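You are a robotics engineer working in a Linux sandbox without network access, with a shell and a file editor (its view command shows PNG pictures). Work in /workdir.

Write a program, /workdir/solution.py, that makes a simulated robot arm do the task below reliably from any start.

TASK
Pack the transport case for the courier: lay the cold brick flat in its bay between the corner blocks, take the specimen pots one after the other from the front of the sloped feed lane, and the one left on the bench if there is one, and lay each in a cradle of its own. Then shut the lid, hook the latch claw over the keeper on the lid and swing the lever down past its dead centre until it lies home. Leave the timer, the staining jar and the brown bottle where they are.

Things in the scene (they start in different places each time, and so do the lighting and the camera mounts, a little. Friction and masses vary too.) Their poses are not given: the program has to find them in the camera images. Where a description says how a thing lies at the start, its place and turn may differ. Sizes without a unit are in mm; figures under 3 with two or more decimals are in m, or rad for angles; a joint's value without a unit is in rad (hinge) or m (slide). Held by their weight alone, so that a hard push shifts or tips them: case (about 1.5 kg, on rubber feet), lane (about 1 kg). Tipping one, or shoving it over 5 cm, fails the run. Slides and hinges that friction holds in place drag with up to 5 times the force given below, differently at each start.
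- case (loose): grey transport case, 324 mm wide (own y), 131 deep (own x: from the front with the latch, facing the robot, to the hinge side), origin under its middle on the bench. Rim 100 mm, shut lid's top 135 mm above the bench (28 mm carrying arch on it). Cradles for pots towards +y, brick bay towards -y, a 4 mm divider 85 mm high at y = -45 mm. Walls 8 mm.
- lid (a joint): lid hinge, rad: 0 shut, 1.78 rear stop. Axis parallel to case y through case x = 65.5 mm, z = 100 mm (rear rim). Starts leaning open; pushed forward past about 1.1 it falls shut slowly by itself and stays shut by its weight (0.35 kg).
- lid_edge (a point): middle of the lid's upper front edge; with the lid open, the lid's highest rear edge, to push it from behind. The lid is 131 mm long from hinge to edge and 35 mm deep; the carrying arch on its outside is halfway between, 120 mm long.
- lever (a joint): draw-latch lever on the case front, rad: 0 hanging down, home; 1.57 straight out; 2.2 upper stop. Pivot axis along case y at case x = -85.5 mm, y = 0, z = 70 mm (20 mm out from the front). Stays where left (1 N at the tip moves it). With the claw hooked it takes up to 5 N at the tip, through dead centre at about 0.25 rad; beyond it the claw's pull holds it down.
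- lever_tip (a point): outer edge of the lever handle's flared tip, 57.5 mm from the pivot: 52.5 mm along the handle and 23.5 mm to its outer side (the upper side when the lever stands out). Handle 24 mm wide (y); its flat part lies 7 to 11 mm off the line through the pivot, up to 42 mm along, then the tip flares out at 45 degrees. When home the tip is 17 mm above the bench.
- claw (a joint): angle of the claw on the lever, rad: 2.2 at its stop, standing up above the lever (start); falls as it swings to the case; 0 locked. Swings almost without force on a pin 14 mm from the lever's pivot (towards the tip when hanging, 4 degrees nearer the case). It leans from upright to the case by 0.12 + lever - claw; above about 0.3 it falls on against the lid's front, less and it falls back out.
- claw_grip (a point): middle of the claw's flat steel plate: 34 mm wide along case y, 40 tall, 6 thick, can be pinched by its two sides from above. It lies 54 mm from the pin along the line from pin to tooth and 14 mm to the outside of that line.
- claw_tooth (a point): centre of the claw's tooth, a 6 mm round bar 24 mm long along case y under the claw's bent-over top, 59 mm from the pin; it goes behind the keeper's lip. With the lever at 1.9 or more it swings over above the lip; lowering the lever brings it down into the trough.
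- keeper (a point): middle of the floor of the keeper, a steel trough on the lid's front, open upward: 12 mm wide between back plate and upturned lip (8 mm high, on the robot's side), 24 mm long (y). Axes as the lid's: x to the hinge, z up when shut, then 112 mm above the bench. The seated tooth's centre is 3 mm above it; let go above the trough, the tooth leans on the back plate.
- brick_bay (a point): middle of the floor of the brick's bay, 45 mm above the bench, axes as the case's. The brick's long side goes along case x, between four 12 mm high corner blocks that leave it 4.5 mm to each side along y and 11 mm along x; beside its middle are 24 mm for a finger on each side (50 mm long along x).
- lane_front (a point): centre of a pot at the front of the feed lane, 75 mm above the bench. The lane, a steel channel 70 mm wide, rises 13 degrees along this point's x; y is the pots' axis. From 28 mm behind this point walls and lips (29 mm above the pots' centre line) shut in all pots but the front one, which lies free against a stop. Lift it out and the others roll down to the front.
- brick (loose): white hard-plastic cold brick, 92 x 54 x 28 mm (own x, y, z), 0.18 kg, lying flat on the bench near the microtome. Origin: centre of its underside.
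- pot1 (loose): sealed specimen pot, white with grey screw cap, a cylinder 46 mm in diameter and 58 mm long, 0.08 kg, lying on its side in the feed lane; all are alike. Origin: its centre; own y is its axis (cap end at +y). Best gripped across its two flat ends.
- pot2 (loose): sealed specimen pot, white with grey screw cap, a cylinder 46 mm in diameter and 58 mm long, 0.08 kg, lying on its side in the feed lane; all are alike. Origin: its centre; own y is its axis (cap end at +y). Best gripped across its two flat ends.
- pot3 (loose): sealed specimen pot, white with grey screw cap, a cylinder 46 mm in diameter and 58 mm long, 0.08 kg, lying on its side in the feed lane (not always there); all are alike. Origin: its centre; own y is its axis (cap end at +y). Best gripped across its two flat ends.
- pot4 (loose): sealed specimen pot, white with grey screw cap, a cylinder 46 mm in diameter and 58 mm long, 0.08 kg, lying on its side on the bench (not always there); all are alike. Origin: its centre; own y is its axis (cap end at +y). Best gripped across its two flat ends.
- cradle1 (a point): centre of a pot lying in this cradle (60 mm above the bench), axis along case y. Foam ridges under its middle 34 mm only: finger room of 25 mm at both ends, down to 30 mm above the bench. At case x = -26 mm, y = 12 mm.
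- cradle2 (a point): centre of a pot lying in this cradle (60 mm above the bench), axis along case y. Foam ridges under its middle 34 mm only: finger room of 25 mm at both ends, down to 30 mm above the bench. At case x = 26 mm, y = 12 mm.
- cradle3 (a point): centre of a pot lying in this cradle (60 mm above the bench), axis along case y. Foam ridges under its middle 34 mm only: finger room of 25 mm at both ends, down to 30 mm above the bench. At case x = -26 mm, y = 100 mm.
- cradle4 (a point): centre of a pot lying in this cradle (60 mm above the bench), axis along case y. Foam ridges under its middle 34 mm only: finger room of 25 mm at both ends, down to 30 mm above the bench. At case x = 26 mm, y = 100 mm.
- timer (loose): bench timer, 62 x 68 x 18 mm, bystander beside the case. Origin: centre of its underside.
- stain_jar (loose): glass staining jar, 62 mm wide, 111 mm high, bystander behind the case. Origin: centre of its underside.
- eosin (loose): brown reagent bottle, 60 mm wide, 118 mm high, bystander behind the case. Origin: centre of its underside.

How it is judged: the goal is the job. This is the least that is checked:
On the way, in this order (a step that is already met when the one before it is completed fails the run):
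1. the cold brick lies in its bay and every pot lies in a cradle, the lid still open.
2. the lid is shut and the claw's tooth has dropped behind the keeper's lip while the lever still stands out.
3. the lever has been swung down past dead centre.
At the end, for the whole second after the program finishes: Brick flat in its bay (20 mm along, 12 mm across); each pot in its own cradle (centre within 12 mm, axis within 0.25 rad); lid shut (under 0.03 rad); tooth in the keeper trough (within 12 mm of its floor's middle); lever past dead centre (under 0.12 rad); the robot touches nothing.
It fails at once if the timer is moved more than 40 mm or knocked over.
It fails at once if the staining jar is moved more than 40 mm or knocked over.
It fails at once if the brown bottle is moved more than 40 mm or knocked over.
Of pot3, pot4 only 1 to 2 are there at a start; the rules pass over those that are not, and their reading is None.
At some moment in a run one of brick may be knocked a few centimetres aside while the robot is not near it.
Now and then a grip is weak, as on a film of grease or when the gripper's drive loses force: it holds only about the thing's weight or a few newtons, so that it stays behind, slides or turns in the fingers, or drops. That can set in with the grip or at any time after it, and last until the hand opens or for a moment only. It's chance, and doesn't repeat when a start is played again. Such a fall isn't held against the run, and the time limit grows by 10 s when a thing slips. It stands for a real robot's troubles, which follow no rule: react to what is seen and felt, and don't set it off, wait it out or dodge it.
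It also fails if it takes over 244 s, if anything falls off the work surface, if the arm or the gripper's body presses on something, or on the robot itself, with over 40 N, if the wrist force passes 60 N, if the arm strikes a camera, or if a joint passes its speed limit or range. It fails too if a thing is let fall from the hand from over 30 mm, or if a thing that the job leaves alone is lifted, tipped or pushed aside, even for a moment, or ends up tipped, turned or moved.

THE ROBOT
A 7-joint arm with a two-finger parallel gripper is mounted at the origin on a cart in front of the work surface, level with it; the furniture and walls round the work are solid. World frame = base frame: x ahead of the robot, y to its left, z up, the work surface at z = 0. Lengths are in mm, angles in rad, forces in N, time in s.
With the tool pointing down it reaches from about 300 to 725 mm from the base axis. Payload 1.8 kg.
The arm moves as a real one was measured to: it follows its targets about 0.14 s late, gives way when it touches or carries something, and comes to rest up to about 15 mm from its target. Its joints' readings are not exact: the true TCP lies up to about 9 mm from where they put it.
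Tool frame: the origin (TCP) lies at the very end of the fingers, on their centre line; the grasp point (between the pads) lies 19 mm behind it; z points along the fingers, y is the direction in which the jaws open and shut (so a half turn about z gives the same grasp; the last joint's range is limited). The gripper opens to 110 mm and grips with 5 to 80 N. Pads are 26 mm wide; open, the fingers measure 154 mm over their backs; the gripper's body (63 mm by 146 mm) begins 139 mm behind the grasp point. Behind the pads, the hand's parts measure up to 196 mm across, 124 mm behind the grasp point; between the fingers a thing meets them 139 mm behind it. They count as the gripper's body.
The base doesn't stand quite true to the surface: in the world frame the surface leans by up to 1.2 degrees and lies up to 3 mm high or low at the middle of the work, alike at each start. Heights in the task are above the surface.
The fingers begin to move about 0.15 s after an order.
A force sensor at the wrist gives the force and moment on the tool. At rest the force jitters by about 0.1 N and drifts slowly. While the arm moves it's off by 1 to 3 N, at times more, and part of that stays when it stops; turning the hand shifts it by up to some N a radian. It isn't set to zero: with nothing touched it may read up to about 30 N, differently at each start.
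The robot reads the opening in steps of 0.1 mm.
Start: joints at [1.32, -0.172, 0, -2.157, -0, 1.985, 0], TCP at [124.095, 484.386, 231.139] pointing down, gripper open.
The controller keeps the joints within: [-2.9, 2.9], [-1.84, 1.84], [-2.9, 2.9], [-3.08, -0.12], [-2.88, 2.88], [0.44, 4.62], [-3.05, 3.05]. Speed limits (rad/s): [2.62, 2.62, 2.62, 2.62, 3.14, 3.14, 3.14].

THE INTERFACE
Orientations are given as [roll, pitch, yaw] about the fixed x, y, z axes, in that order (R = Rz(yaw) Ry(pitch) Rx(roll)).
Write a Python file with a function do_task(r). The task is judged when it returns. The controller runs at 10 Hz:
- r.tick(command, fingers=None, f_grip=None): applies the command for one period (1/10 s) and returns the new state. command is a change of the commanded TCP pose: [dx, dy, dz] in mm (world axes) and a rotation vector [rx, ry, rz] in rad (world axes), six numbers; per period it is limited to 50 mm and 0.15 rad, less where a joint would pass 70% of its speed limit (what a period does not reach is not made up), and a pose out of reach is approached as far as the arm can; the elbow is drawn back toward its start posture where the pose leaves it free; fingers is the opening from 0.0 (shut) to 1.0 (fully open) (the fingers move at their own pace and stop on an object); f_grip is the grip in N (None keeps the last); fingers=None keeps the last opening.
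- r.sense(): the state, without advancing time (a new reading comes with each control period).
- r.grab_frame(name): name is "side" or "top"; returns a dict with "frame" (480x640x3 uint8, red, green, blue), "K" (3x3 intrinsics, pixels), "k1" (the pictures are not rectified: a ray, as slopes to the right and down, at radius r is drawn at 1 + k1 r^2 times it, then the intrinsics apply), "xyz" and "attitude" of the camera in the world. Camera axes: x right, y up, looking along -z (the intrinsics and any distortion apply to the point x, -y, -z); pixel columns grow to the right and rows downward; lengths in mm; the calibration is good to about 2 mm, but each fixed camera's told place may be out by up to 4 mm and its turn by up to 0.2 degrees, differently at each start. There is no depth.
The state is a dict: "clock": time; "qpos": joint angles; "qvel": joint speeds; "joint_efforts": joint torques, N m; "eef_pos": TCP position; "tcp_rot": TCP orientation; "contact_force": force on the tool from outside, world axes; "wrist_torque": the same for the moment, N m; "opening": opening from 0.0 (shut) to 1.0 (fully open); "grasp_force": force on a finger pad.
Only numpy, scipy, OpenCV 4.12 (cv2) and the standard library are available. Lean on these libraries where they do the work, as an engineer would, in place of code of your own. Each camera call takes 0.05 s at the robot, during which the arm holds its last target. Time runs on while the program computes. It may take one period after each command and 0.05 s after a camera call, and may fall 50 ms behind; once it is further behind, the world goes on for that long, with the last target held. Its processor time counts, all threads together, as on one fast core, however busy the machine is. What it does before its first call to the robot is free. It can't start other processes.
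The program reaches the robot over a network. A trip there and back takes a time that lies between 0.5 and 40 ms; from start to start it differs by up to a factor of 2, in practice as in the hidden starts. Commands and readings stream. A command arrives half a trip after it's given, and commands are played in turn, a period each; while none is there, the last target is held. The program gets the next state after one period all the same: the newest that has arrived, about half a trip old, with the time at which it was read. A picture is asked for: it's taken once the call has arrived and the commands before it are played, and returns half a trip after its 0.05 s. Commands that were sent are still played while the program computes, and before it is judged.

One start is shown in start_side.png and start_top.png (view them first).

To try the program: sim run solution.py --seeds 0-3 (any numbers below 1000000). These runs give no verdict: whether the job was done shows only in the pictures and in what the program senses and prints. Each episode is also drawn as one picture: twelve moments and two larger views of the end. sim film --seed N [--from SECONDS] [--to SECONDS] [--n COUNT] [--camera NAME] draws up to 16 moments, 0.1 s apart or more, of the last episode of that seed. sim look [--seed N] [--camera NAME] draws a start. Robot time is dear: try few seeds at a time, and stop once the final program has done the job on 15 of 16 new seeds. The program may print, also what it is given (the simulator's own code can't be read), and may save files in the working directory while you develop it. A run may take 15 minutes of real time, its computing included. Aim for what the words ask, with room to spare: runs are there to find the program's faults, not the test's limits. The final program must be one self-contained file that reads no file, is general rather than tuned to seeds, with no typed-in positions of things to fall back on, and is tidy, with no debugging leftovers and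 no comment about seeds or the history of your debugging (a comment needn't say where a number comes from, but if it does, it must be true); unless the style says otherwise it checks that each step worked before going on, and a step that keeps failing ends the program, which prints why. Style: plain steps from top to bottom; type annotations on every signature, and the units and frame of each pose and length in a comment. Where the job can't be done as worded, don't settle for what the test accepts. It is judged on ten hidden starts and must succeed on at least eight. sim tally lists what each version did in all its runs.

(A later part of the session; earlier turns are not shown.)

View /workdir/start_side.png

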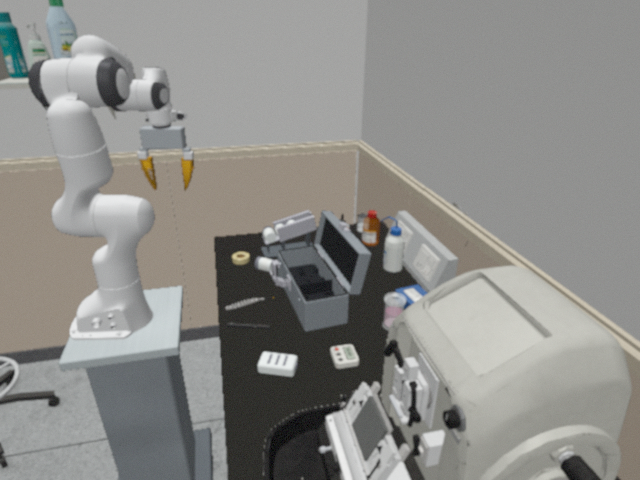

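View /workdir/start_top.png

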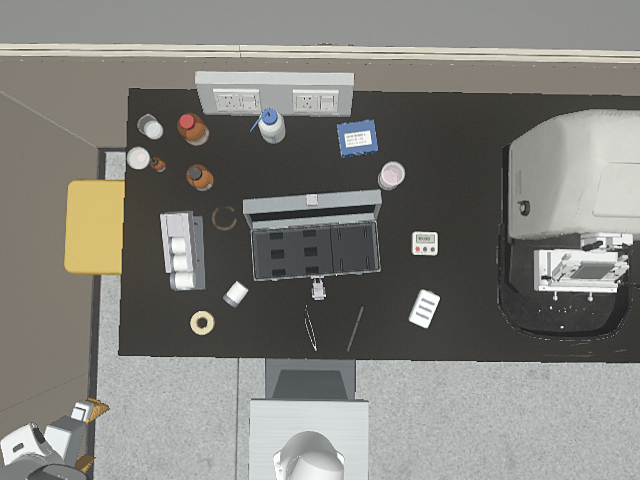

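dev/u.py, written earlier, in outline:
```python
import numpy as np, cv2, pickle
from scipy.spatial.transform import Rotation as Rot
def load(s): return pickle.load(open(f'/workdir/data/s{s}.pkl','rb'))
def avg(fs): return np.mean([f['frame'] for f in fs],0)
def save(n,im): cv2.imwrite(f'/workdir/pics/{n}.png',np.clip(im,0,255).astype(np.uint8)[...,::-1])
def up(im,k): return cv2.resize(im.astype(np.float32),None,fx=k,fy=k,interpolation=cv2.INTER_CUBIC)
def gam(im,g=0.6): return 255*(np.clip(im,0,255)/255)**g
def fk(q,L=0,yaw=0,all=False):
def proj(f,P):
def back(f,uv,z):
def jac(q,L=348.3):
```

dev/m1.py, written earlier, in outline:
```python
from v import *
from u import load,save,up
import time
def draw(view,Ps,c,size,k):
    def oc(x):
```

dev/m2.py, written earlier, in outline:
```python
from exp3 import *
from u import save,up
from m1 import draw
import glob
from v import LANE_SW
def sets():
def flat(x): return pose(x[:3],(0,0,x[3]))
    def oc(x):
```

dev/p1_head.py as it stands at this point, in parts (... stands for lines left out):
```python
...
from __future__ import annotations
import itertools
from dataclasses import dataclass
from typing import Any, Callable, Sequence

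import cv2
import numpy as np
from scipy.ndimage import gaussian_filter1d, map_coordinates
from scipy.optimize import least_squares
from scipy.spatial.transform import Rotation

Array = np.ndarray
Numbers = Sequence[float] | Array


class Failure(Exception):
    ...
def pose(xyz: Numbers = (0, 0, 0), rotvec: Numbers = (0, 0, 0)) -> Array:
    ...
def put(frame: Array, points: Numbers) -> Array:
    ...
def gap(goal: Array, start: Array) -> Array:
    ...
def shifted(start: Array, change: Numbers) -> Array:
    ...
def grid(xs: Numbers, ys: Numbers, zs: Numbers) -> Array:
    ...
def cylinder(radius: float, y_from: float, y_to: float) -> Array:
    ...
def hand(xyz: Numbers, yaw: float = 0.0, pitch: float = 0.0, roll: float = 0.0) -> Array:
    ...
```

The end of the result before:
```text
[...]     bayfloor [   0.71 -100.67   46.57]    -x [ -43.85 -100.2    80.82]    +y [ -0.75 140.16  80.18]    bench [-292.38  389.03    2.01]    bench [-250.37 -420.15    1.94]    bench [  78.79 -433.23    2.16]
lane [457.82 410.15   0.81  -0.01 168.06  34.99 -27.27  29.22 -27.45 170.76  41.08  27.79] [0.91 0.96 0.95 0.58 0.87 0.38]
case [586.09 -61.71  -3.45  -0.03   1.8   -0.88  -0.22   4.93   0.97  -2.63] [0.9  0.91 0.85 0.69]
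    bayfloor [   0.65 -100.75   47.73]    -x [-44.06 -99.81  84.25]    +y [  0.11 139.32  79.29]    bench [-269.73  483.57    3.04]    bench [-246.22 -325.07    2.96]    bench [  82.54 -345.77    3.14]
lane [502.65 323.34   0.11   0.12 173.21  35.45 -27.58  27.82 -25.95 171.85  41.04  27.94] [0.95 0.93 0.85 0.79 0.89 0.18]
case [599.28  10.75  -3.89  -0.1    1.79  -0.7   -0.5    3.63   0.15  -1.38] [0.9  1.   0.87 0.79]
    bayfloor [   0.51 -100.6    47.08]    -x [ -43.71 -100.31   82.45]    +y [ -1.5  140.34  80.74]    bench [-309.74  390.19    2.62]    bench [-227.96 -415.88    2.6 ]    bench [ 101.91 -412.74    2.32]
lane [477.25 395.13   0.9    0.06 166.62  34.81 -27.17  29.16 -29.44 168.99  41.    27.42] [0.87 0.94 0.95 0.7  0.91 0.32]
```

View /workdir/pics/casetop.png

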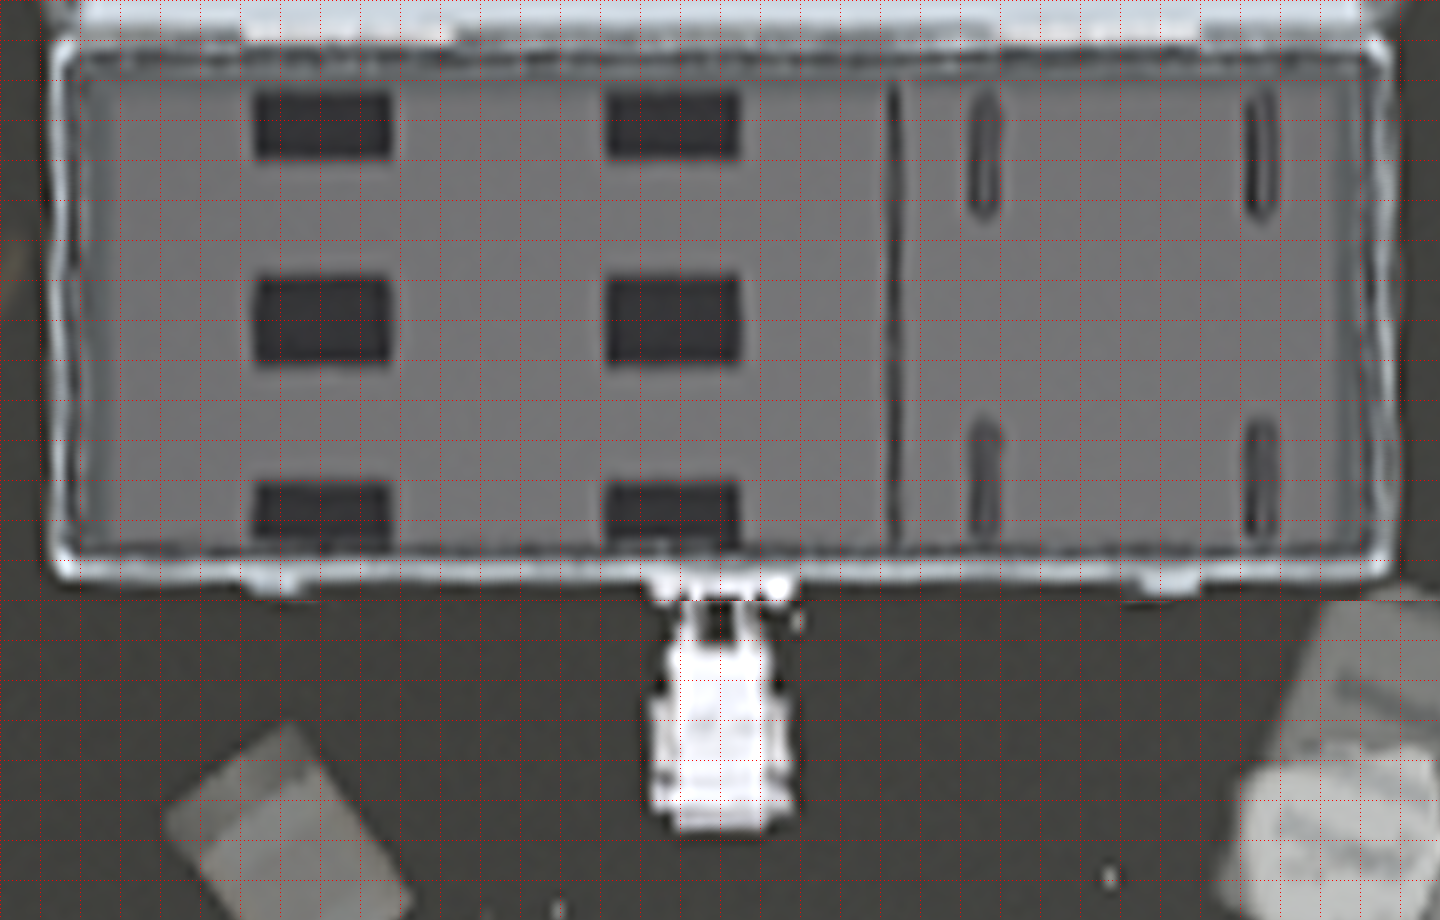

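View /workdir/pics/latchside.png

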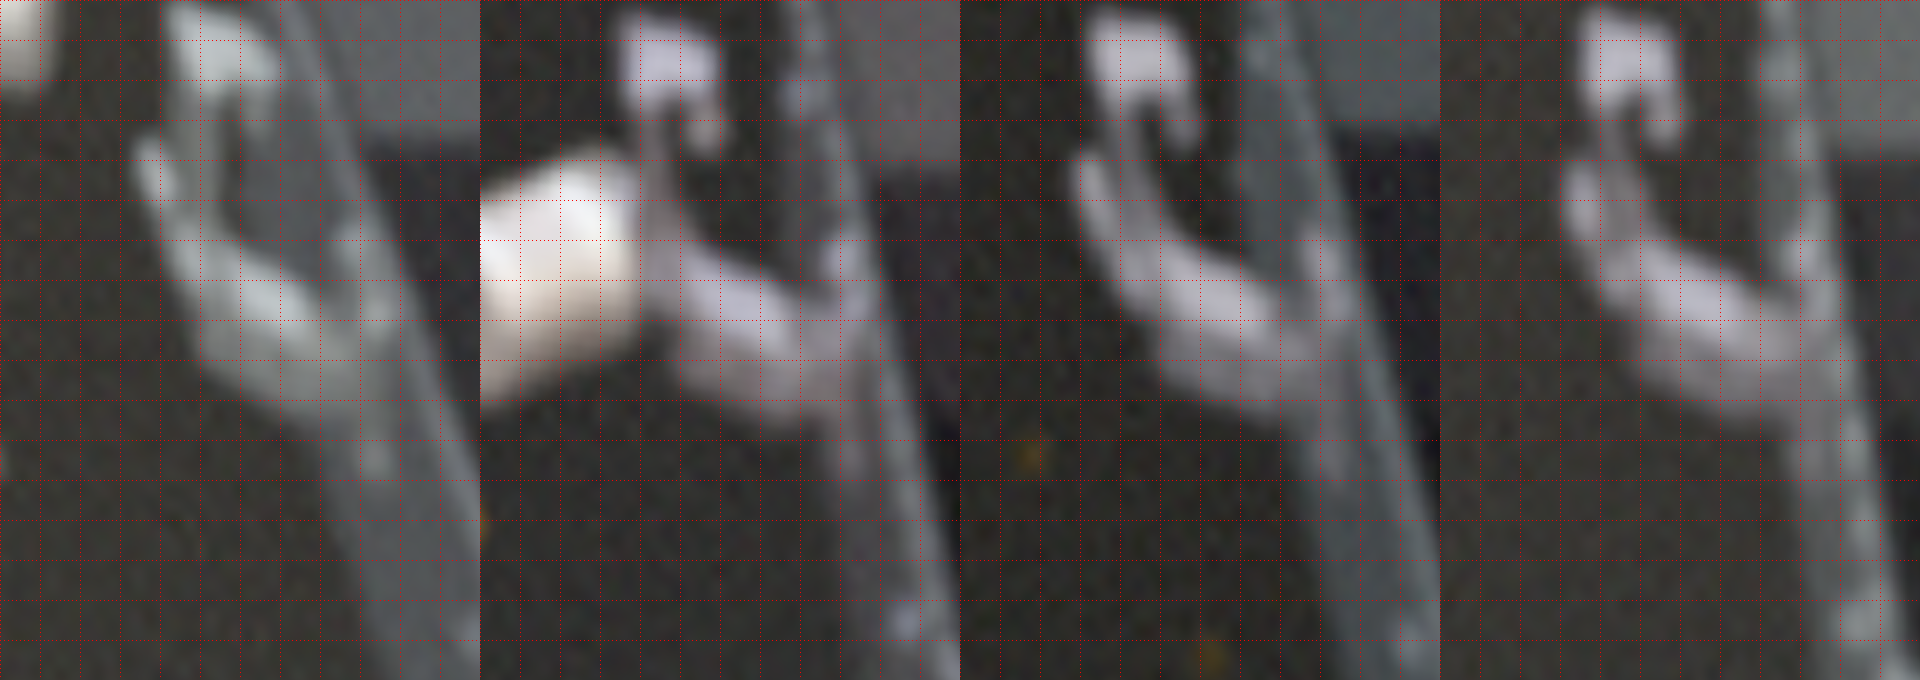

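```bash
cd /workdir; cat > dev/p4_scene.py <<'E'
# ---------------------------------------------------------------- hand and cameras

# The work surface's pose in the world frame (mm, rad), measured by touch; it is alike at each start.
BENCH = pose((0, 0, -7.75), (0.0022, -0.0155, 0))
# Distance behind the tip and thickness of a finger there (mm), measured in close-up pictures.
FINGER_PROFILE = np.array([(0, 1.8), (10, 7.8), (20, 13.3), (30, 18.1), (40, 22.4), (55, 27.7), (72, 32.3)])
FINGER_HALF_WIDTH = 13.0  # mm, along tool x
SHUT_FINGERS = np.vstack([grid((-12.6, 12.6), (-t, t), [-d]) for d, t in FINGER_PROFILE])  # mm, tool frame
FINGER_ROOTS = grid((-16, 16), (-42, 42), (-72, -150))  # mm, tool frame
# Tool poses (world frame) above everything on the bench. Pitched fingers show in both cameras.
CALIBRATION_POSES = [hand((420, 340, 190), 0.3, 0.5), hand((510, 60, 190), 0, 0.5), hand((520, -20, 190)),
                     hand((430, -260, 180), -0.2, 0.5), hand((400, -260, 150))]
LOOKOUT = hand((310, 0, 200))  # bench frame: here the arm hides little of the bench
CAMERAS = ("top", "side")


def calibrate(arm: Arm) -> list[Array]:
    """Fit joint and camera errors to pictures of the fingers; returns the cameras' poses, bench frame."""
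    sights = []  # joint angles, camera number, view
    for target in CALIBRATION_POSES:
        arm.travel(target, within=1.5, opening=0)
        arm.wait(0.2)
        for number, name in enumerate(CAMERAS):
            if name == "side" or target[2, 2] > -0.95:
                view = View([arm.robot.grab_frame(name)])
                sights.append((arm.robot.sense()["qpos"], number, view))

    def outlines(errors: Array) -> list[Array]:
        pixels = []
        for joints, number, view in sights:
            tool = tool_pose(joints + errors[:7])
            camera = shifted(view.camera, errors[7:].reshape(2, 6)[number])
            pixels += [view.project(put(tool, part), camera) for part in (SHUT_FINGERS, FINGER_ROOTS)]
        return pixels

    parts = []
    for _, _, view in sights:
        light = cv2.pow(view.rgb, 2.2)
        parts += [(view, light[..., 0] - light[..., 2]), (view, None)]  # the fingers are orange
    spread = [0.004] * 7 + ([2.5] * 3 + [0.002] * 3) * 2  # rad per joint; mm and rad per camera
    errors, matched = fit_outlines(parts, outlines, np.zeros(19), spread, (6, 3, 2, 1.5))
    if np.median(matched) < 0.6:
        raise Failure("the fingers were not found in the pictures")
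    arm.joint_errors, arm.world = errors[:7], np.linalg.inv(BENCH)
    told = {number: view.camera for _, number, view in sights}
    return [arm.world @ shifted(told[number], error) for number, error in enumerate(errors[7:].reshape(2, 6))]


def photograph(arm: Arm, cameras: list[Array]) -> list[View]:
    """The top and the side view, each the mean of two pictures; camera poses in the bench frame."""
    return [View([arm.robot.grab_frame(name) for _ in range(2)], camera) for name, camera in zip(CAMERAS, cameras)]


# ---------------------------------------------------------------- case and lane

BENCH_GREY = 0.2
LID_OPEN = 1.78  # rad
CASE_BODY = grid((-65.5, 65.5), (-162, 162), (3, 100))  # mm, case frame
LID = grid((-131, 0), (-162, 162), (0, 34))  # mm, lid frame
SLOPE = np.radians(13)
LANE_FRONT = pose((0, 0, 75), (0, -SLOPE, 0))  # lane frame: the front pot, x up the slope
LANE_CHANNEL = grid((28, 172), (-35, 35), (-27, 29))  # mm, frame of LANE_FRONT
LANE_FOOT = grid((-27, 171), (-41, 41), (0, 3))  # mm, lane frame


def lid_pose(angle: float) -> Array:
    """The lid's frame (on the hinge; the case's axes when shut) in the case frame; angle in rad."""
    return pose((65.5, 0, 100), (0, angle, 0))


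def level(place: Numbers) -> Array:
    """Pose of an upright thing from x, y, z (mm) and yaw (rad)."""
    return pose(place[:3], (0, 0, place[3]))


ACROSS_CASE = np.linspace(-150, 150, 9)  # mm, case y
CASE_SWATCH = swatch(
    (put(lid_pose(LID_OPEN), grid([-131], ACROSS_CASE, (8, 26))), 0.7),
    (put(lid_pose(LID_OPEN), grid([-131], ACROSS_CASE, (-8, 42))), 0.15),
    (put(lid_pose(LID_OPEN), grid([-131], (-171, 171), (8, 17, 26))), BENCH_GREY),
    (put(lid_pose(LID_OPEN), grid([-8], ACROSS_CASE, [12])), 0.65),
    (grid((-25, 25), ACROSS_CASE[1:-1], [45]), 0.33),
    (grid([-76], (-150, -110, -70, 70, 110, 150), [100]), BENCH_GREY),
    (grid((-45, 0, 45), (-172, 172), [100]), BENCH_GREY),
    (grid((-45, 0, 45), (-158, 158), [100]), 0.45))
ALONG_LANE = np.linspace(40, 160, 6)  # mm, lane x
LANE_SWATCH = swatch(
    (put(LANE_FRONT, grid(ALONG_LANE, (-26, 0, 26), [29])), 0.8),
    (put(LANE_FRONT, grid((-12, 0, 12), (-18, -5, 8), [20])), 0.9),
    (put(LANE_FRONT, grid(ALONG_LANE, [47], [29])), BENCH_GREY),
    (put(LANE_FRONT, grid([190], np.linspace(-30, 30, 5), [0])), BENCH_GREY),
    (grid([-44], np.linspace(-30, 30, 5), [40]), BENCH_GREY),
    (grid(ALONG_LANE, [-52], [0]), BENCH_GREY),
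    (grid(ALONG_LANE, [-32], [0]), 0.45))


def locate(top: View, pattern: Array, name: str) -> Array:
    """Rough x, y, z (mm, bench frame) and yaw (rad) of a fixture that faces the robot."""
    place, _ = search(top, pattern, grid(range(350, 720, 10), range(-450, 520, 10), [0]), np.linspace(-0.6, 0.6, 13), 2.5)
    near = np.linspace(-10, 10, 11)
    place, score = search(top, pattern, place[:3] + grid(near, near, [0]), place[3] + near / 80, 1.2)
    if score < 0.65:
        raise Failure(f"the {name} was not found")
    return place


def fit_case(views: list[View], near: Array, lid: float) -> tuple[Array, float, float]:
    """The case's pose (bench frame), its lid angle (rad) and the lid's matched share, from a close guess."""
    def outlines(p: Array) -> list[Array]:
        case = near @ level((p[0], p[1], 0, p[2]))
        return [view.project(put(case, part)) for view in views for part in (CASE_BODY, put(lid_pose(p[3]), LID))]

    parts = [(view, view.light) for view in views for _ in range(2)]
    p, matched = fit_outlines(parts, outlines, (0, 0, 0, lid), (5, 5, 0.03, 0.05))
    return near @ level((p[0], p[1], 0, p[2])), p[3], matched[1::2].mean()


def fit_lane(views: list[View], near: Array) -> Array:
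    """The lane's pose (bench frame), from a close guess."""
    def outlines(p: Array) -> list[Array]:
        lane = near @ level((p[0], p[1], 0, p[2]))
        return [view.project(put(lane, part))
                for view in views for part in (put(LANE_FRONT, LANE_CHANNEL), LANE_FOOT, put(LANE_FRONT, POT))]

    parts = [(view, image) for view in views for image in (view.light, view.light, None)]
    p, matched = fit_outlines(parts, outlines, (0, 0, 0), (5, 5, 0.04))
    if matched[0] < 0.4:
        raise Failure("the lane's outline was not found")
    return near @ level((p[0], p[1], 0, p[2]))


# ---------------------------------------------------------------- brick and pots

POT_RADIUS, POT_LENGTH = 23.0, 58.0  # mm
POT = cylinder(POT_RADIUS, -29, 29)  # mm, from its centre, the cap towards +y
POT_BODY = cylinder(22.5, -29, 17)
BRICK = grid((-46, 46), (-27, 27), (-14, 14))  # mm, from its centre

POT_SWATCH = swatch(
    (grid((-15, 0, 15), (-22, -6, 10), [17]), 0.9),
    (grid((-15, -5, 5, 15), [23], [17]), 0.55),
    (grid((-28, 28), (-20, 0, 20), [0]), BENCH_GREY),
    (grid((-15, 0, 15), (-38, 36), [15]), BENCH_GREY))
BRICK_SWATCH = swatch(
    (grid(np.linspace(-40, 40, 7), (-21, 21), [14]), 0.9),
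    (grid((-38, -30, 30, 38), (-8, 8), [14]), 0.9),
    (grid(np.linspace(-40, 40, 7), (-36, 36), [10]), BENCH_GREY),
    (grid((-55, 55), (-18, 0, 18), [10]), BENCH_GREY))
E
cat > dev/t4.py <<'E'
import pickle,glob,time
from u import save,up,load
from m1 import draw
np.set_printoptions(suppress=True,precision=2,linewidth=170)
def sets():
    for s in range(10):
        d=load(s);yield s,[View(d[n],np.linalg.inv(BENCH)@View(d[n]).camera) for n in CAMERAS]
    import m2
    for D,x,V in m2.sets():
        yield 'cal',[View(f,np.linalg.inv(BENCH)@v.camera) for f,v in zip(D['look'],V)]
for s,V in sets():
    c=locate(V[0],CASE_SWATCH,'case');C,lid,m=fit_case(V,level(c),LID_OPEN);l=locate(V[0],LANE_SWATCH,'lane');L=fit_lane(V,level(l))
    print(s,gap(C,level(c))[[0,1,5]],round(lid,3),round(m,2),gap(L,level(l))[[0,1,5]])
    top=V[0];g=lambda T,P:np.median(sample(top.grey,top.project(put(T,P)))).round(2)
    print('    pot',g(L,put(LANE_FRONT,grid((-12,0,12),(-18,-5,8),[20]))),'cap',g(L,put(LANE_FRONT,grid((-10,0,10),[23],[20]))),'lane',g(L,put(LANE_FRONT,grid((140,150,160),[-10,0],[-23]))),'lid',g(C,put(lid_pose(1.78),grid([-131],ACROSS_CASE,[17]))),'floor',g(C,grid((-25,25),ACROSS_CASE,[45])),'bench',g(C,grid([-150],ACROSS_CASE,[0])))
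    mask=cv2.erode(top.grey,np.ones((7,7)))
    P=grid(range(280,760,4),range(-500,520,4),[23]);P=P[sample(mask,top.project(P))>.45]
    Pp=P.copy()
    for sw,ys,n,z in((BRICK_SWATCH,np.arange(0,np.pi,.13),3,14),(POT_SWATCH,np.arange(0,2*np.pi,.2),7,23)):
        P=Pp.copy();P[:,2]=z;o=[]
        for i in range(n):
            p,sc=search(top,sw,P,ys,.8);o.append('(%d %d) %.2f'%(p[0],p[1],sc));P=P[np.linalg.norm(P-p[:3],axis=1)>40]
        print('    ',len(Pp),o)
E
cd dev; cat p1_head.py p2_arm.py p3_vis.py p4_scene.py t4.py > tmp.py; python3 tmp.py
```

```text
0 [-1.51 -3.24 -0.02] 1.799 0.67 [-4.07 -0.81 -0.02]
    pot 0.9 cap 0.61 lane 0.83 lid 0.69 floor 0.27 bench 0.21
     1419 ['(416 -272) 0.97', '(556 -256) 0.73', '(488 360) 0.71']
     1419 ['(428 132) 0.96', '(444 -268) 0.87', '(392 -264) 0.84', '(460 356) 0.78', '(472 52) 0.77', '(560 -272) 0.77', '(680 -132) 0.74']
1 [ 0.51  0.18 -0.02] 1.778 0.47 [-4.61 -1.68 -0.01]
    pot 0.9 cap 0.62 lane 0.75 lid 0.65 floor 0.24 bench 0.2
     1367 ['(392 -264) 0.97', '(592 360) 0.73', '(592 -268) 0.73']
     1367 ['(428 184) 0.96', '(420 -268) 0.84', '(372 -252) 0.82', '(464 356) 0.79', '(756 -228) 0.78', '(592 -276) 0.76', '(500 48) 0.76']
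2 [-2.   -0.98  0.  ] 1.792 0.69 [-4.97  1.79 -0.02]
    pot 0.86 cap 0.64 lane 0.78 lid 0.7 floor 0.25 bench 0.2
     1221 ['(400 -304) 0.98', '(540 -304) 0.74', '(752 -260) 0.70']
     1221 ['(444 176) 0.95', '(380 -284) 0.86', '(428 -308) 0.81', '(452 404) 0.81', '(744 -260) 0.78', '(540 -312) 0.77', '(680 -248) 0.72']
3 [-0.63 -2.25 -0.  ] 1.789 0.76 [-1.07 -0.63 -0.02]
    pot 0.9 cap 0.68 lane 0.81 lid 0.66 floor 0.44 bench 0.21
     1542 ['(460 -304) 0.98', '(752 -264) 0.75', '(600 -276) 0.74']
     1542 ['(444 224) 0.95', '(436 -288) 0.84', '(484 -308) 0.81', '(612 -276) 0.81', '(744 -264) 0.78', '(452 344) 0.78', '(488 24) 0.73']
4 [-0.27 -3.4  -0.  ] 1.775 0.61 [-4.62 -4.67  0.03]
    pot 0.91 cap 0.66 lane 0.75 lid 0.67 floor 0.3 bench 0.19
     1322 ['(476 -272) 0.98', '(600 424) 0.75', '(500 416) 0.74']
     1322 ['(416 180) 0.96', '(468 412) 0.82', '(448 -260) 0.82', '(504 -272) 0.81', '(720 -232) 0.80', '(600 -248) 0.77', '(484 28) 0.76']
5 [ 1.93 -0.   -0.  ] 1.765 0.75 [-6.39  5.21 -0.06]
    pot 0.89 cap 0.71 lane 0.74 lid 0.62 floor 0.41 bench 0.19
     1291 ['(428 -232) 0.98', '(740 -284) 0.77', '(580 428) 0.72']
     1291 ['(476 152) 0.96', '(452 424) 0.82', '(452 -216) 0.80', '(404 -236) 0.79', '(736 -284) 0.78', '(560 -288) 0.77', '(508 32) 0.76']
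6 [2.69 3.08 0.02] 1.775 0.63 [-3.8   1.94 -0.03]
    pot 0.86 cap 0.67 lane 0.79 lid 0.65 floor 0.35 bench 0.2
     1422 ['(464 -280) 0.98', '(736 -256) 0.81', '(616 -312) 0.71']
     1422 ['(416 176) 0.95', '(440 -260) 0.83', '(500 332) 0.82', '(488 -284) 0.81', '(616 -320) 0.77', '(472 -64) 0.76', '(752 -272) 0.73']
7 [-0.48 -2.35 -0.01] 1.789 0.81 [-6.07 -4.08  0.01]
    pot 0.92 cap 0.67 lane 0.73 lid 0.65 floor 0.38 bench 0.18
     1357 ['(444 -252) 0.98', '(736 -216) 0.73', '(616 -304) 0.72']
     1357 ['(432 376) 0.84', '(468 -244) 0.84', '(416 -252) 0.80', '(736 -212) 0.79', '(472 44) 0.77', '(616 -312) 0.76', '(688 -128) 0.75']
8 [ 0.68  0.45 -0.  ] 1.77 0.79 [-1.95  1.9  -0.  ]
    pot 0.87 cap 0.69 lane 0.81 lid 0.62 floor 0.37 bench 0.19
     1452 ['(412 -312) 0.98', '(720 -296) 0.77', '(564 -248) 0.73']
     1452 ['(388 168) 0.95', '(436 -300) 0.83', '(504 340) 0.82', '(384 -312) 0.81', '(568 -264) 0.78', '(716 -296) 0.77', '(740 -52) 0.72']
9 [ 0.03 -2.38  0.02] 1.788 0.54 [1.39 1.36 0.04]
    pot 0.93 cap 0.73 lane 0.77 lid 0.64 floor 0.35 bench 0.19
     1383 ['(420 -220) 0.98', '(744 -236) 0.77', '(564 -320) 0.73']
     1383 ['(412 196) 0.95', '(480 404) 0.85', '(444 -212) 0.81', '(392 -224) 0.79', '(460 -40) 0.77', '(752 -240) 0.77', '(564 -328) 0.76']
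cal [ 0.69 -3.19  0.01] 1.789 0.86 [ 1.11 -2.81  0.06]
    pot 0.93 cap 0.72 lane 0.77 lid 0.64 floor 0.35 bench 0.19
     1603 ['(416 -224) 0.98', '(740 -236) 0.76', '(560 -312) 0.73']
     1603 ['(404 196) 0.95', '(476 404) 0.85', '(440 -212) 0.82', '(388 -224) 0.79', '(560 -328) 0.77', '(744 -248) 0.75', '(688 124) 0.73']
cal [ 2.01  0.87 -0.  ] 1.767 0.8 [-4.62  6.27 -0.06]
    pot 0.89 cap 0.71 lane 0.73 lid 0.62 floor 0.41 bench 0.18
     1426 ['(432 -232) 0.98', '(740 -284) 0.77', '(564 -272) 0.73']
     1426 ['(476 152) 0.96', '(452 424) 0.83', '(452 -220) 0.81', '(404 -236) 0.81', '(744 -280) 0.79', '(508 32) 0.76', '(560 -264) 0.76']
cal [ 1.78 -0.38  0.02] 1.778 0.48 [-4.17  1.52 -0.03]
    pot 0.85 cap 0.67 lane 0.79 lid 0.64 floor 0.35 bench 0.23
     1584 ['(464 -232) 0.98', '(736 -256) 0.81', '(616 -300) 0.72']
     1584 ['(416 172) 0.95', '(492 -240) 0.83', '(444 -220) 0.82', '(504 332) 0.81', '(476 -60) 0.77', '(616 -316) 0.76', '(752 -272) 0.73']
cal [-0.25 -3.74 -0.  ] 1.782 0.82 [-5.02 -2.65  0.01]
    pot 0.92 cap 0.66 lane 0.75 lid 0.67 floor 0.3 bench 0.18
     1450 ['(476 -276) 0.98', '(600 420) 0.75', '(600 -248) 0.74']
     1450 ['(420 180) 0.96', '(472 408) 0.83', '(452 -264) 0.82', '(504 -276) 0.82', '(724 -236) 0.80', '(604 -252) 0.77', '(484 24) 0.76']
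```

```bash
cd /workdir; python3 - <<'E'
s=open('dev/p4_scene.py').read()
s=s.replace('''    parts = [(view, image) for view in views for image in (view.light, view.light, None)]
    p, matched = fit_outlines(parts, outlines, (0, 0, 0), (5, 5, 0.04))''','''    parts = [(view, image) for view in views for image in (view.light, view.light, view.light if loaded else None)]
    p, matched = fit_outlines(parts, outlines, (0, 0, 0), (5, 5, 0.04))''')
s=s.replace('''def fit_lane(views: list[View], near: Array) -> Array:
    """The lane's pose (bench frame), from a close guess."""''','''def fit_lane(views: list[View], near: Array, loaded: bool) -> Array:
    """The lane's pose (bench frame) from a close guess; `loaded` if a pot lies at its front."""''')
s+='''STANDING_SWATCH = swatch(
    (cylinder(15, 0, 0)[:24:2, [0, 2, 1]] + (0, 0, 35), 0.8),
    (cylinder(32, 0, 0)[:24:2, [0, 2, 1]] + (0, 0, 20), BENCH_GREY))
LATCH = grid((-128, -66), (-19, 19), (55, 152))  # mm, case frame, as it starts
BAY = np.array([0, -100.7, 59])  # mm, case frame: centre of the packed brick
# Centres of packed pots (mm, case frame). The pair by the wall is filled first, while there is room to lean.
CRADLES = np.array([(26, 100, 60), (-26, 100, 60), (26, 12, 60), (-26, 12, 60)])


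@dataclass
class Scene:
    """What one look shows. Poses are in the bench frame; those of brick and pots are of their centres."""
    views: list[View]
    case: Array
    lane: Array
    lane_loaded: bool
    brick: Array
    pots: list[Array]  # all that are out of the lane
    clutter: Array  # mm, points on other things that lie on the bench


def inside_case(case: Array, points: Array) -> Array:
    """Which points (mm, bench frame) are over the case's body."""
    return (abs(put(np.linalg.inv(case), points)[..., :2]) < (66, 162)).all(axis=-1)


def blank(mask: Array, view: View, points: Array, border: int) -> None:
    """Clear the hull of these points (mm, bench frame) and `border` pixels round it in a mask."""
    hull = cv2.convexHull(view.project(points).round().astype(np.int32))
    cv2.fillConvexPoly(mask, hull, 0)
    cv2.polylines(mask, [hull], True, 0, 2 * border)


def fit_thing(views: list[View], case: Array, shapes: list[Array], near: Array, askew: bool) -> tuple[Array, float]:
    """Pose (bench frame) of a loose thing and its matched share of outline, from a close guess.

    `shapes` are bright convex parts (mm, own frame). Unless `askew`, it keeps the guess's height and tilt.
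    """
    top, side = views
    near_wall = grid((-65.5, 65.5), (-162, -154), (3, 100))  # mm, case frame
    hider = side.project(put(case, near_wall if inside_case(case, near[:3, 3]) else CASE_BODY))

    def outlines(change: Array) -> list[Array]:
        placed = [put(shifted(near, change), shape) for shape in shapes]
        return [top.project(points) for points in placed] + [side.project(placed[0]), hider]

    parts = [(None, top.grey)] * len(shapes) + [(side, side.light), (side, None)]
    spread = (4, 4, 12, 0.25, 0.25, 0.15) if askew else (4, 4, 0.3, 0.003, 0.003, 0.15)
    change, matched = fit_outlines(parts, outlines, np.zeros(6), spread, (2.5, 2, 1.5, 1.5))
    return shifted(near, change), matched[:len(shapes)].mean()


def look(arm: Arm, cameras: list[Array], before: Scene | None) -> Scene:
    """Withdraw the arm and find everything, following the case and lane on from the look before."""
    arm.travel(LOOKOUT)
    arm.wait(0.2)
    return interpret(photograph(arm, cameras), before)


def interpret(views: list[View], before: Scene | None) -> Scene:
    """Find everything in a top and a side view."""
    top = views[0]
    case = before.case if before else level(locate(top, CASE_SWATCH, "case"))
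    lane = before.lane if before else level(locate(top, LANE_SWATCH, "lane"))
    case, _, _ = fit_case(views, case, LID_OPEN)
    near = np.linspace(-4, 4, 5)
    front = put(lane @ LANE_FRONT, (0, 0, 0)) + grid(near, near, [0])
    loaded = True if before is None else lane_is_loaded(top, lane)
    lane = fit_lane(views, lane, loaded)

    bright = (top.grey > 0.5).astype(np.uint8)
    for points in (put(case, put(lid_pose(LID_OPEN), LID)), put(case, LATCH), put(lane @ LANE_FRONT, LANE_CHANNEL),
                   put(lane @ LANE_FRONT, POT)):
        blank(bright, top, points, 1)
    bench = grid(range(260, 760, 4), range(-500, 520, 4), [0])
    in_case = inside_case(case, bench)

    def places(on_bench: float, packed: float) -> Array:
        points = bench + np.where(in_case, packed, on_bench)[:, None] * (0, 0, 1)
        return points[sample(cv2.erode(bright, np.ones((7, 7))), top.project(points)) > 0]

    place, score = search(top, BRICK_SWATCH, places(14, BAY[2]), np.linspace(-np.pi / 2, np.pi / 2, 25), 0.8)
    if score < 0.8:
        raise Failure("the brick was not found")
    brick, _ = fit_thing(views, case, [BRICK], level(place), False)
    blank(bright, top, put(brick, BRICK), 2)

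    pots = []
    while len(candidates := places(POT_RADIUS, CRADLES[0, 2])):
        place, score = search(top, POT_SWATCH, candidates, np.linspace(-np.pi, np.pi, 33), 0.8)
        if score < 0.85:
            break
        pot, _ = fit_thing(views, case, [POT_BODY, POT], level(place), False)
        print("pot", place.round(2), round(score, 2), put(np.linalg.inv(case), pot[:3, 3]).round(1))
        pots.append(pot)
        blank(bright, top, put(pot, POT), 1)

    blank(bright, top, put(case, CASE_BODY), 3)
    blank(bright, top, put(lane, LANE_FOOT), 2)
    clutter = bench + (0, 0, 15)
    clutter = clutter[sample(cv2.morphologyEx(bright, cv2.MORPH_OPEN, np.ones((3, 3))), top.project(clutter)) > 0]
    return Scene(views, case, lane, loaded, brick, pots, clutter)


def lane_is_loaded(top: View, lane: Array) -> bool:
    """Whether a pot lies at the lane's front."""
    seen = sample(top.grey, top.project(put(lane @ LANE_FRONT, grid((-12, 0, 12), (-18, -5, 8), [20]))))
    floor = sample(top.grey, top.project(put(lane @ LANE_FRONT, grid((140, 150, 160), (-10, 0), [-23]))))
    print("lane", seen.round(2), np.median(floor))
    return bool(np.percentile(seen, 25) > np.median(floor) + 0.02)


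'''
open('dev/p4_scene.py','w').write(s)
s=open('dev/p1_head.py').read()
s=s.replace("from scipy.spatial.transform","from scipy.spatial import KDTree\nfrom scipy.spatial.transform")
open('dev/p1_head.py','w').write(s)
E
cat > dev/p5_task.py <<'E'
# ---------------------------------------------------------------- room for the hand

# Boxes as x, y and z ranges (mm, case frame): walls, divider, floors.
CASE_BOXES = [grid((-65.5, -57.5), (-162, 162), (0, 100)), grid((57.5, 65.5), (-162, 162), (0, 100)),
              grid((-65.5, 65.5), (-162, -154), (0, 100)), grid((-65.5, 65.5), (154, 162), (0, 100)),
              grid((-60, 60), (-47, -43), (0, 85)), grid((-60, 60), (-160, -45), (0, 45)),
              grid((-60, 60), (-45, 160), (0, 30)), LATCH]


def hand_points(opening: float) -> Array:
    """Points on the hand's surface (mm, tool frame) at this opening (mm)."""
    depths = np.arange(0, 112, 5.0)
    backs = np.interp(depths, [*FINGER_PROFILE[:, 0], 80], [*FINGER_PROFILE[:, 1], 38])
    half = [grid((-FINGER_HALF_WIDTH, 0, FINGER_HALF_WIDTH), (opening / 2, opening / 2 + back), [-depth])
            for depth, back in zip(depths, backs)]
    half.append(grid((-16, 16), (opening / 2 + 10, opening / 2 + 43), (-115, -135, -155)))
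    half.append(grid((-32, 0, 32), (0, 36, 73), (-158, -195, -230)))
    half.append(grid((-60, 60), (0, 60), (-270, -330, -390)))
    return np.vstack(half + [points * (1, -1, 1) for points in half])


def clearance(scene: Scene, points: Array, moved: Array | None) -> float:
    """Least distance (mm) from points (bench frame) to anything but the `moved` thing; negative inside."""
    boxes = [(scene.case, box) for box in CASE_BOXES]
    boxes += [(scene.case @ lid_pose(LID_OPEN), LID), (scene.lane @ LANE_FRONT, LANE_CHANNEL), (scene.lane, LANE_FOOT),
              (scene.lane, grid((-28, 172), (-18, 18), (0, 62))), (scene.brick, BRICK)]
    outside = [abs(put(np.linalg.inv(frame), points) - box.mean(axis=0)) - np.ptp(box, axis=0) / 2
               for frame, box in boxes if frame is not moved]
    for pot in scene.pots + [scene.lane @ LANE_FRONT] * scene.lane_loaded:
        if pot is not moved:
            x, y, z = put(np.linalg.inv(pot), points).T
            outside.append(np.c_[np.hypot(x, z) - POT_RADIUS, abs(y) - POT_LENGTH / 2])
    least = min((np.linalg.norm(np.maximum(d, 0), axis=1) + np.minimum(d.max(axis=1), 0)).min() for d in outside)
    return min(least, points[:, 2].min(), KDTree(scene.clutter).query(points, distance_upper_bound=60)[0].min() - 7)


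def room(scene: Scene, tool: Array, opening: float, way: Array, moved: Array | None) -> float:
    """The hand's least clearance (mm) at `tool` (bench frame) and on leaving it along the unit vector `way`."""
    points = put(tool, hand_points(opening))
    return clearance(scene, np.vstack([points + way * back for back in (0, 17, 41, 73)]), moved)


# ---------------------------------------------------------------- picking and placing

GRIP = 40.0  # N
CARRY_HEIGHT = 170.0  # mm above the bench, of the fingertips
RELEASE_GAP = 6.0  # mm more than the thing's width
UP = np.array([0.0, 0, 1])


class Slip(Exception):
    """A transfer has come to nothing and the hand is empty; look again."""


@dataclass
class Grasp:
    """A way to take a thing."""
    tool: Array  # pose, bench frame
    width: float  # mm between the pads when shut on the thing
    opening: float  # mm between the pads on the way in
    depth: float  # mm from the thing's centre on to the fingertips


def jaws_along(centre: Array, axis: Array, pitch: float, depth: float) -> Array:
    """Tool pose with the jaws along `axis` and the fingertips `depth` mm past `centre` (bench frame)."""
    axis = axis if axis[1] >= 0 else -axis
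    return hand(centre, np.arctan2(-axis[0], axis[1]), 0, np.arcsin(axis[2])) @ pose(rotvec=(0, pitch, 0)) @ pose((0, 0, depth))


def plan_grasp(scene: Scene, thing: Array, width: float, depth: float, pitches: Numbers) -> Grasp:
    """The roomiest grasp of a thing along its own y axis; width and depth in mm, pitches in rad."""
    options = []
    for pitch, spare in itertools.product(pitches, (22, 14, 8)):
        tool = jaws_along(thing[:3, 3], thing[:3, 1], pitch, depth)
        free = room(scene, tool, width + spare, -tool[:3, 2], thing)
        options.append((min(free, spare / 2) - 3 * abs(pitch), Grasp(tool, width, width + spare, depth)))
    merit, grasp = max(options, key=lambda option: option[0])
    print("grasp", round(merit, 1), grasp.opening, grasp.tool[:3, 2].round(2))
    return grasp


def plan_release(scene: Scene, seat: Array, grasp: Grasp, thing: Array | None) -> Array:
    """The roomiest tool pose (bench frame) that lays the held thing at `seat` (mm, case frame)."""
    options = []
    shifts = (0,) if seat is BAY else (-3, -1.5, 0, 1.5, 3)
    for shift, roll in itertools.product(shifts, (-0.06, -0.03, 0, 0.05, 0.1)):
        tool = scene.case @ hand(seat + (0, shift, 15 * abs(roll)), roll=roll) @ pose((0, 0, grasp.depth))
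        options.append((room(scene, tool, grasp.width + RELEASE_GAP, UP, thing) - 8 * abs(roll) - 0.2 * abs(shift), tool))
    merit, tool = max(options, key=lambda option: option[0])
    print("release", round(merit, 1), (np.linalg.inv(scene.case) @ tool)[:3, 2:].round(2).T.tolist())
    return tool


def at_height(tool: Array, height: float) -> Array:
    """The same tool pose (bench frame), moved straight up or down to `height` mm."""
    return shifted(tool, UP * (height - tool[2, 3]))


def set_fingers(arm: Arm, opening: float) -> None:
    """Order an opening (mm) and wait until the fingers have stopped."""
    arm.wait(0.3, opening, GRIP)
    for _ in range(20):
        was = arm.opening()
        arm.wait(PERIOD)
        if abs(arm.opening() - was) < 0.3:
            return


def pick(arm: Arm, grasp: Grasp, unmoved: Callable[[], bool]) -> None:
    """Take the thing and lift it to the carrying height."""
    outside = grasp.tool @ pose((0, 0, -70))
    arm.travel(at_height(outside, max(CARRY_HEIGHT, outside[2, 3])), opening=grasp.opening)
    arm.travel(outside, 200, within=2)
    if not unmoved():
        raise Slip("the thing is no longer where it was seen")
    if not arm.move(grasp.tool, 90, within=1, limit=7):
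        raise Slip("the fingers were stopped on the way in")
    set_fingers(arm, 0)
    print("gripped", round(arm.state["clock"], 1), arm.opening(), arm.state["grasp_force"], gap(grasp.tool, arm.tcp()).round(2))
    if abs(arm.opening() - grasp.width) > 5:
        set_fingers(arm, grasp.opening)
        raise Slip("the fingers did not shut on the thing as planned")
    arm.travel(outside, 130, watch=lambda: check_held(arm, grasp))
    arm.travel(at_height(outside, max(CARRY_HEIGHT, outside[2, 3])), watch=lambda: check_held(arm, grasp))


def check_held(arm: Arm, grasp: Grasp) -> None:
    """Raise Slip if the fingers have shut on nothing."""
    if arm.opening() < grasp.width / 2:
        raise Slip("the thing slipped out of the fingers")


def place(arm: Arm, grasp: Grasp, tool: Array) -> None:
    """Carry the held thing over `tool` (bench frame), lower it there and let go."""
    def watch() -> None:
        check_held(arm, grasp)

    arm.travel(at_height(tool, CARRY_HEIGHT), watch=watch)
    arm.travel(shifted(tool, UP * 72), 200, within=1.5, watch=watch)
    ok = arm.move(tool, 80, within=1, limit=6, watch=watch)
    print("placed", round(arm.state["clock"], 1), ok, gap(tool, arm.tcp()).round(2), arm.force().round(1))
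    if gap(arm.tcp(), tool)[2] > 20:
        raise Failure("blocked")
    set_fingers(arm, grasp.width + RELEASE_GAP)


def brick_is_packed(scene: Scene) -> bool:
    """Whether the brick lies flat between the corner blocks."""
    local = np.linalg.inv(scene.case) @ scene.brick
    return bool((abs(local[:3, 3] - BAY) < (14, 6.5, 6)).all() and abs(local[0, 0]) > np.cos(0.14))


def cradle_of(scene: Scene, pot: Array) -> int | None:
    """Number of the cradle that the pot lies in, if any."""
    local = np.linalg.inv(scene.case) @ pot
    fits = (abs(local[:3, 3] - CRADLES) < (5, 9, 12)).all(axis=1) & (abs(local[1, 1]) > np.cos(0.18))
    return int(fits.argmax()) if fits.any() else None


def pack(arm: Arm, cameras: list[Array]) -> Scene:
    """Move the brick and the pots into the case, looking afresh after each move."""
    scene = look(arm, cameras, None)
    for _ in range(8):
        print("brick", put(np.linalg.inv(scene.case), scene.brick[:3, 3]).round(1), "case", scene.case[:2, 3].round(1), scene.case[1, 0].round(3), "lane", scene.lane[:2, 3].round(1), scene.lane[1, 0].round(3))
        filled = [cradle_of(scene, pot) for pot in scene.pots]
        strays = [pot for pot, cradle in zip(scene.pots, filled) if cradle is None]
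        seat = next((seat for number, seat in enumerate(CRADLES) if number not in filled), None)
        if not brick_is_packed(scene):
            thing, seat = scene.brick, BAY
            grasp = plan_grasp(scene, thing, 54, 3, [0])
        elif scene.lane_loaded and seat is not None:
            thing = None
            front = scene.lane @ LANE_FRONT
            grasp = Grasp(jaws_along(front[:3, 3], front[:3, 1], SLOPE, 9), POT_LENGTH, POT_LENGTH + 22, 9)
        elif strays:
            thing = strays[0]
            grasp = plan_grasp(scene, thing, POT_LENGTH, 9, (0, -0.25, 0.25, -0.5, 0.5))
        else:
            return scene
        release = plan_release(scene, seat, grasp, thing)
        try:
            pick(arm, grasp, lambda: True)
            place(arm, grasp, release)
        except Slip as slip:
            print(f"{arm.state['clock']:.0f} s: {slip}; looking again")
        arm.travel(at_height(arm.aim(), CARRY_HEIGHT), 150)
        scene = look(arm, cameras, scene)
    raise Failure("packing keeps failing")


# ---------------------------------------------------------------- lid and latch

LEVER_PIVOT = np.array([-85.5, 0, 70])  # mm, case frame
PUSH_PITCH = 0.3  # rad; keeps the hand away from what the fingertips push


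def pusher(case: Array, corner: Numbers, side: float = 1.0) -> Array:
    """Tool pose (bench frame) with the shut fingertips' far corner (side -1: near) at `corner` (mm, case frame)."""
    return case @ hand(corner, pitch=PUSH_PITCH) @ pose((-side * FINGER_HALF_WIDTH, 0, 0))


def lever_point(angle: float, along: float, out: float) -> Array:
    """Point (mm, case frame) `along` the lever's handle and `out` to its outer side at this lever angle (rad)."""
    return put(pose(LEVER_PIVOT, (0, angle, 0)), (-out, 0, -along))


def shut_lid(arm: Arm, case: Array) -> None:
    def behind(angle: float) -> Array:
        return pusher(case, put(lid_pose(angle), (-131, 0, 35)) + (6, 0, -18), -1)

    start = shifted(behind(LID_OPEN), case[:3, 0] * 12)
    arm.travel(at_height(LOOKOUT, 275), opening=0)
    arm.travel(at_height(start, 275))
    arm.travel(start, 150, within=3)
    for angle in (1.5, 1.2, 0.9):
        print("lid", arm.move(behind(angle), 90, limit=10), arm.force().round(1))
    arm.wait(0.3)
    arm.travel(at_height(arm.aim(), 275))


def do_task(r: Any) -> None:
    """Pack the case, shut it and latch it."""
    arm = Arm(r)
    try:
        cameras = calibrate(arm)
        scene = pack(arm, cameras)
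        case = scene.case
        shut_lid(arm, case)
        arm.travel(LOOKOUT); arm.wait(1)
        print("lid", arm.state["clock"], fit_case(photograph(arm, cameras), case, 0)[1:])
        arm.travel(pusher(case, (-140, 0, 170)))
        arm.travel(pusher(case, (-140, 0, 136)), within=1.5)
        print("claw", arm.state["clock"], arm.move(pusher(case, (-90, 0, 136)), 60, within=1.5, limit=5), arm.force(), put(np.linalg.inv(case), arm.tcp()[:3, 3]))
        arm.wait(0.3)
        arm.travel(pusher(case, (-130, 0, 170)), 120)
        arm.travel(LOOKOUT); arm.wait(0.3); photograph(arm, cameras)
        arm.travel(pusher(case, (-112, 0, 165)))
        arm.travel(pusher(case, (-112, 0, 128)), 150, within=1.5)
        print(arm.move(pusher(case, (-114, 0, 102)), 50, limit=10))
        sag = arm.sag
        for a in np.r_[np.arange(1.9, -0.1, -0.06), [-0.1] * 15]:
            arm.step(pusher(case, lever_point(a, 42, 13)))
            c = put(np.linalg.inv(case) @ arm.tcp(), (13, 0, 0))
            print(round(arm.state["clock"], 1), round(a, 2), c.round(1), round(np.arctan2(-85.5 - c[0], 70 - c[2]) - np.arctan2(13, 42), 2), arm.force().round(1))
            if np.linalg.norm(arm.force()) > 16:
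                break
        arm.relax(sag)
        arm.travel(pusher(case, (-135, 0, 60)), 100)
        arm.travel(LOOKOUT); arm.wait(0.3); print(fit_case(photograph(arm, cameras), case, 0)[1:])
    except Failure as failure:
        print(f"Stopped: {failure}")
E
cat > dev/harness.py <<'E'

import pickle as _pk
np.set_printoptions(suppress=True,linewidth=200)
_task=do_task; _cal=calibrate
_D={'ticks':[],'frames':[]}
def calibrate(arm):
    c=_cal(arm);_D['cameras']=c;_D['errors']=arm.joint_errors;return c
class _R:
    def __init__(s,r): s.r=r
    def sense(s): return s.r.sense()
    def tick(s,c,f=None,g=None):
        st=s.r.tick(c,f,g);_D['ticks'].append((st,f));return st
    def grab_frame(s,n):
        f=s.r.grab_frame(n);_D['frames'].append((s.r.sense()['clock'],n,f));return f
def do_task(r):
    try: _task(_R(r))
    finally:
        tag='%d'%(_D['frames'][0][2]['xyz'][0]*1000);_pk.dump(_D,open(f'data/r_{tag}.pkl','wb'));print('saved',tag)
E
cat > dev/run.sh <<'E'
cd /workdir; cat dev/p1_head.py dev/p2_arm.py dev/p3_vis.py dev/p4_scene.py dev/p5_task.py > solution.py; cat solution.py dev/harness.py $2 > dev/trial.py
sim run dev/trial.py --seeds $1 | tee data/last.log
python3 - <<'P'
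import re,os
t=open('/workdir/data/last.log').read()
for b in re.split(r'(?m)^(?=seed \d+: )',t):
    m=re.match(r'seed (\d+):.*?saved (\d+)',b,re.S)
    if m and os.path.exists(f'/workdir/data/r_{m[2]}.pkl'): os.rename(f'/workdir/data/r_{m[2]}.pkl',f'/workdir/data/run{m[1]}.pkl')
P
E
cd dev; cat > t5.py <<'E'
import pickle,glob,time
from u import load
np.set_printoptions(suppress=True,precision=2,linewidth=170)
for s in range(10):
    d=load(s);V=[View(d[n],np.linalg.inv(BENCH)@View(d[n]).camera) for n in CAMERAS];t=time.time()
    sc=interpret(V,None);print(s,time.time()-t,len(sc.clutter));t=time.time()
    g=plan_grasp(sc,sc.brick,54,3,[0]);plan_release(sc,BAY,g,sc.brick)
    for p in sc.pots: g=plan_grasp(sc,p,58,9,(0,-.25,.25,-.5,.5))
    if s==0:
        for c in CRADLES: plan_release(sc,c,g,None);sc.pots.append(sc.case@pose(c-[0,3,0]))
    print(time.time()-t)
E
cat p1_head.py p2_arm.py p3_vis.py p4_scene.py p5_task.py t5.py > tmp.py; OMP_NUM_THREADS=1 python3 tmp.py
```

```text
pot [428.   132.    23.     0.39] 0.96 [-147.2   75.9   22.9]
0 1.09059476852417 1014
grasp 11.0 76 [-0. -0. -1.]
release 2.7 [[0.0, -0.06, -1.0], [0.0, -100.88, 56.91]]
grasp -0.2 66 [ 0.45  0.15 -0.88]
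release 4.1 [[0.0, 0.1, -1.0], [26.0, 97.9, 52.54]]
release 4.1 [[0.0, 0.1, -1.0], [-26.0, 97.9, 52.54]]
release 3.4 [[0.0, -0.0, -1.0], [26.0, 13.5, 51.0]]
release 3.4 [[0.0, -0.0, -1.0], [-26.0, 13.5, 51.0]]
0.4591636657714844
pot [428.   184.    23.     1.18] 0.96 [-150.6  143.3   22.9]
1 0.9855935573577881 707
grasp 10.8 76 [ 0.  0. -1.]
release 2.7 [[-0.0, -0.06, -1.0], [0.0, -100.88, 56.91]]
grasp 11.0 80 [-0.  0. -1.]
0.08663034439086914
pot [444.   176.    23.     0.59] 0.95 [-144.1  233.4   23. ]
2 1.0994620323181152 1089
grasp 10.9 76 [-0. -0. -1.]
release 2.7 [[0.0, -0.06, -1.0], [0.0, -100.88, 56.91]]
grasp 11.0 80 [-0.  0. -1.]
0.09527015686035156
pot [444.   224.    23.    -0.39] 0.95 [-132.4  205.8   23. ]
3 1.0679566860198975 1058
grasp 11.0 76 [-0. -0. -1.]
release 2.7 [[0.0, -0.06, -1.0], [0.0, -100.88, 56.91]]
grasp 4.0 72 [-0.45  0.16 -0.88]
0.07140970230102539
pot [416.   180.    23.    -0.79] 0.96 [-197.5  147.9   22.9]
4 0.9449257850646973 900
grasp 10.7 76 [ 0.  0. -1.]
release 2.7 [[-0.0, -0.06, -1.0], [0.0, -100.88, 56.91]]
grasp 11.0 80 [ 0.  0. -1.]
0.10696578025817871
pot [476.   152.    23.    -0.98] 0.96 [-139.3  117.5   23. ]
5 1.0230152606964111 1112
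grasp 10.8 76 [ 0. -0. -1.]
release 2.7 [[0.0, -0.06, -1.0], [0.0, -100.88, 56.91]]
grasp 10.2 80 [ 0.13 -0.21 -0.97]
0.10330367088317871
pot [416. 176.  23.   0.] 0.95 [-175.8  234.7   23.1]
6 0.9579646587371826 1026
grasp 11.0 76 [ 0.  0. -1.]
release 2.7 [[0.0, -0.06, -1.0], [0.0, -100.88, 56.91]]
grasp 11.0 80 [-0.  0. -1.]
0.07602953910827637
7 0.943293571472168 1116
grasp 10.8 76 [ 0. -0. -1.]
release 2.7 [[-0.0, -0.06, -1.0], [0.0, -100.88, 56.91]]
0.03305792808532715
pot [388.   168.    23.    -0.39] 0.94 [-195.5   98.2   23. ]
8 0.9967248439788818 1078
grasp 11.0 76 [ 0. -0. -1.]
release 2.7 [[-0.0, -0.06, -1.0], [0.0, -100.88, 56.91]]
grasp 11.0 80 [ 0.  0. -1.]
0.06998157501220703
pot [412.   196.    23.     1.18] 0.95 [-140.5  243.9   23. ]
9 0.9342877864837646 1082
grasp 10.9 76 [ 0. -0. -1.]
release 2.7 [[0.0, -0.06, -1.0], [0.0, -100.88, 56.91]]
grasp 11.0 80 [-0.  0. -1.]
0.09201788902282715
```

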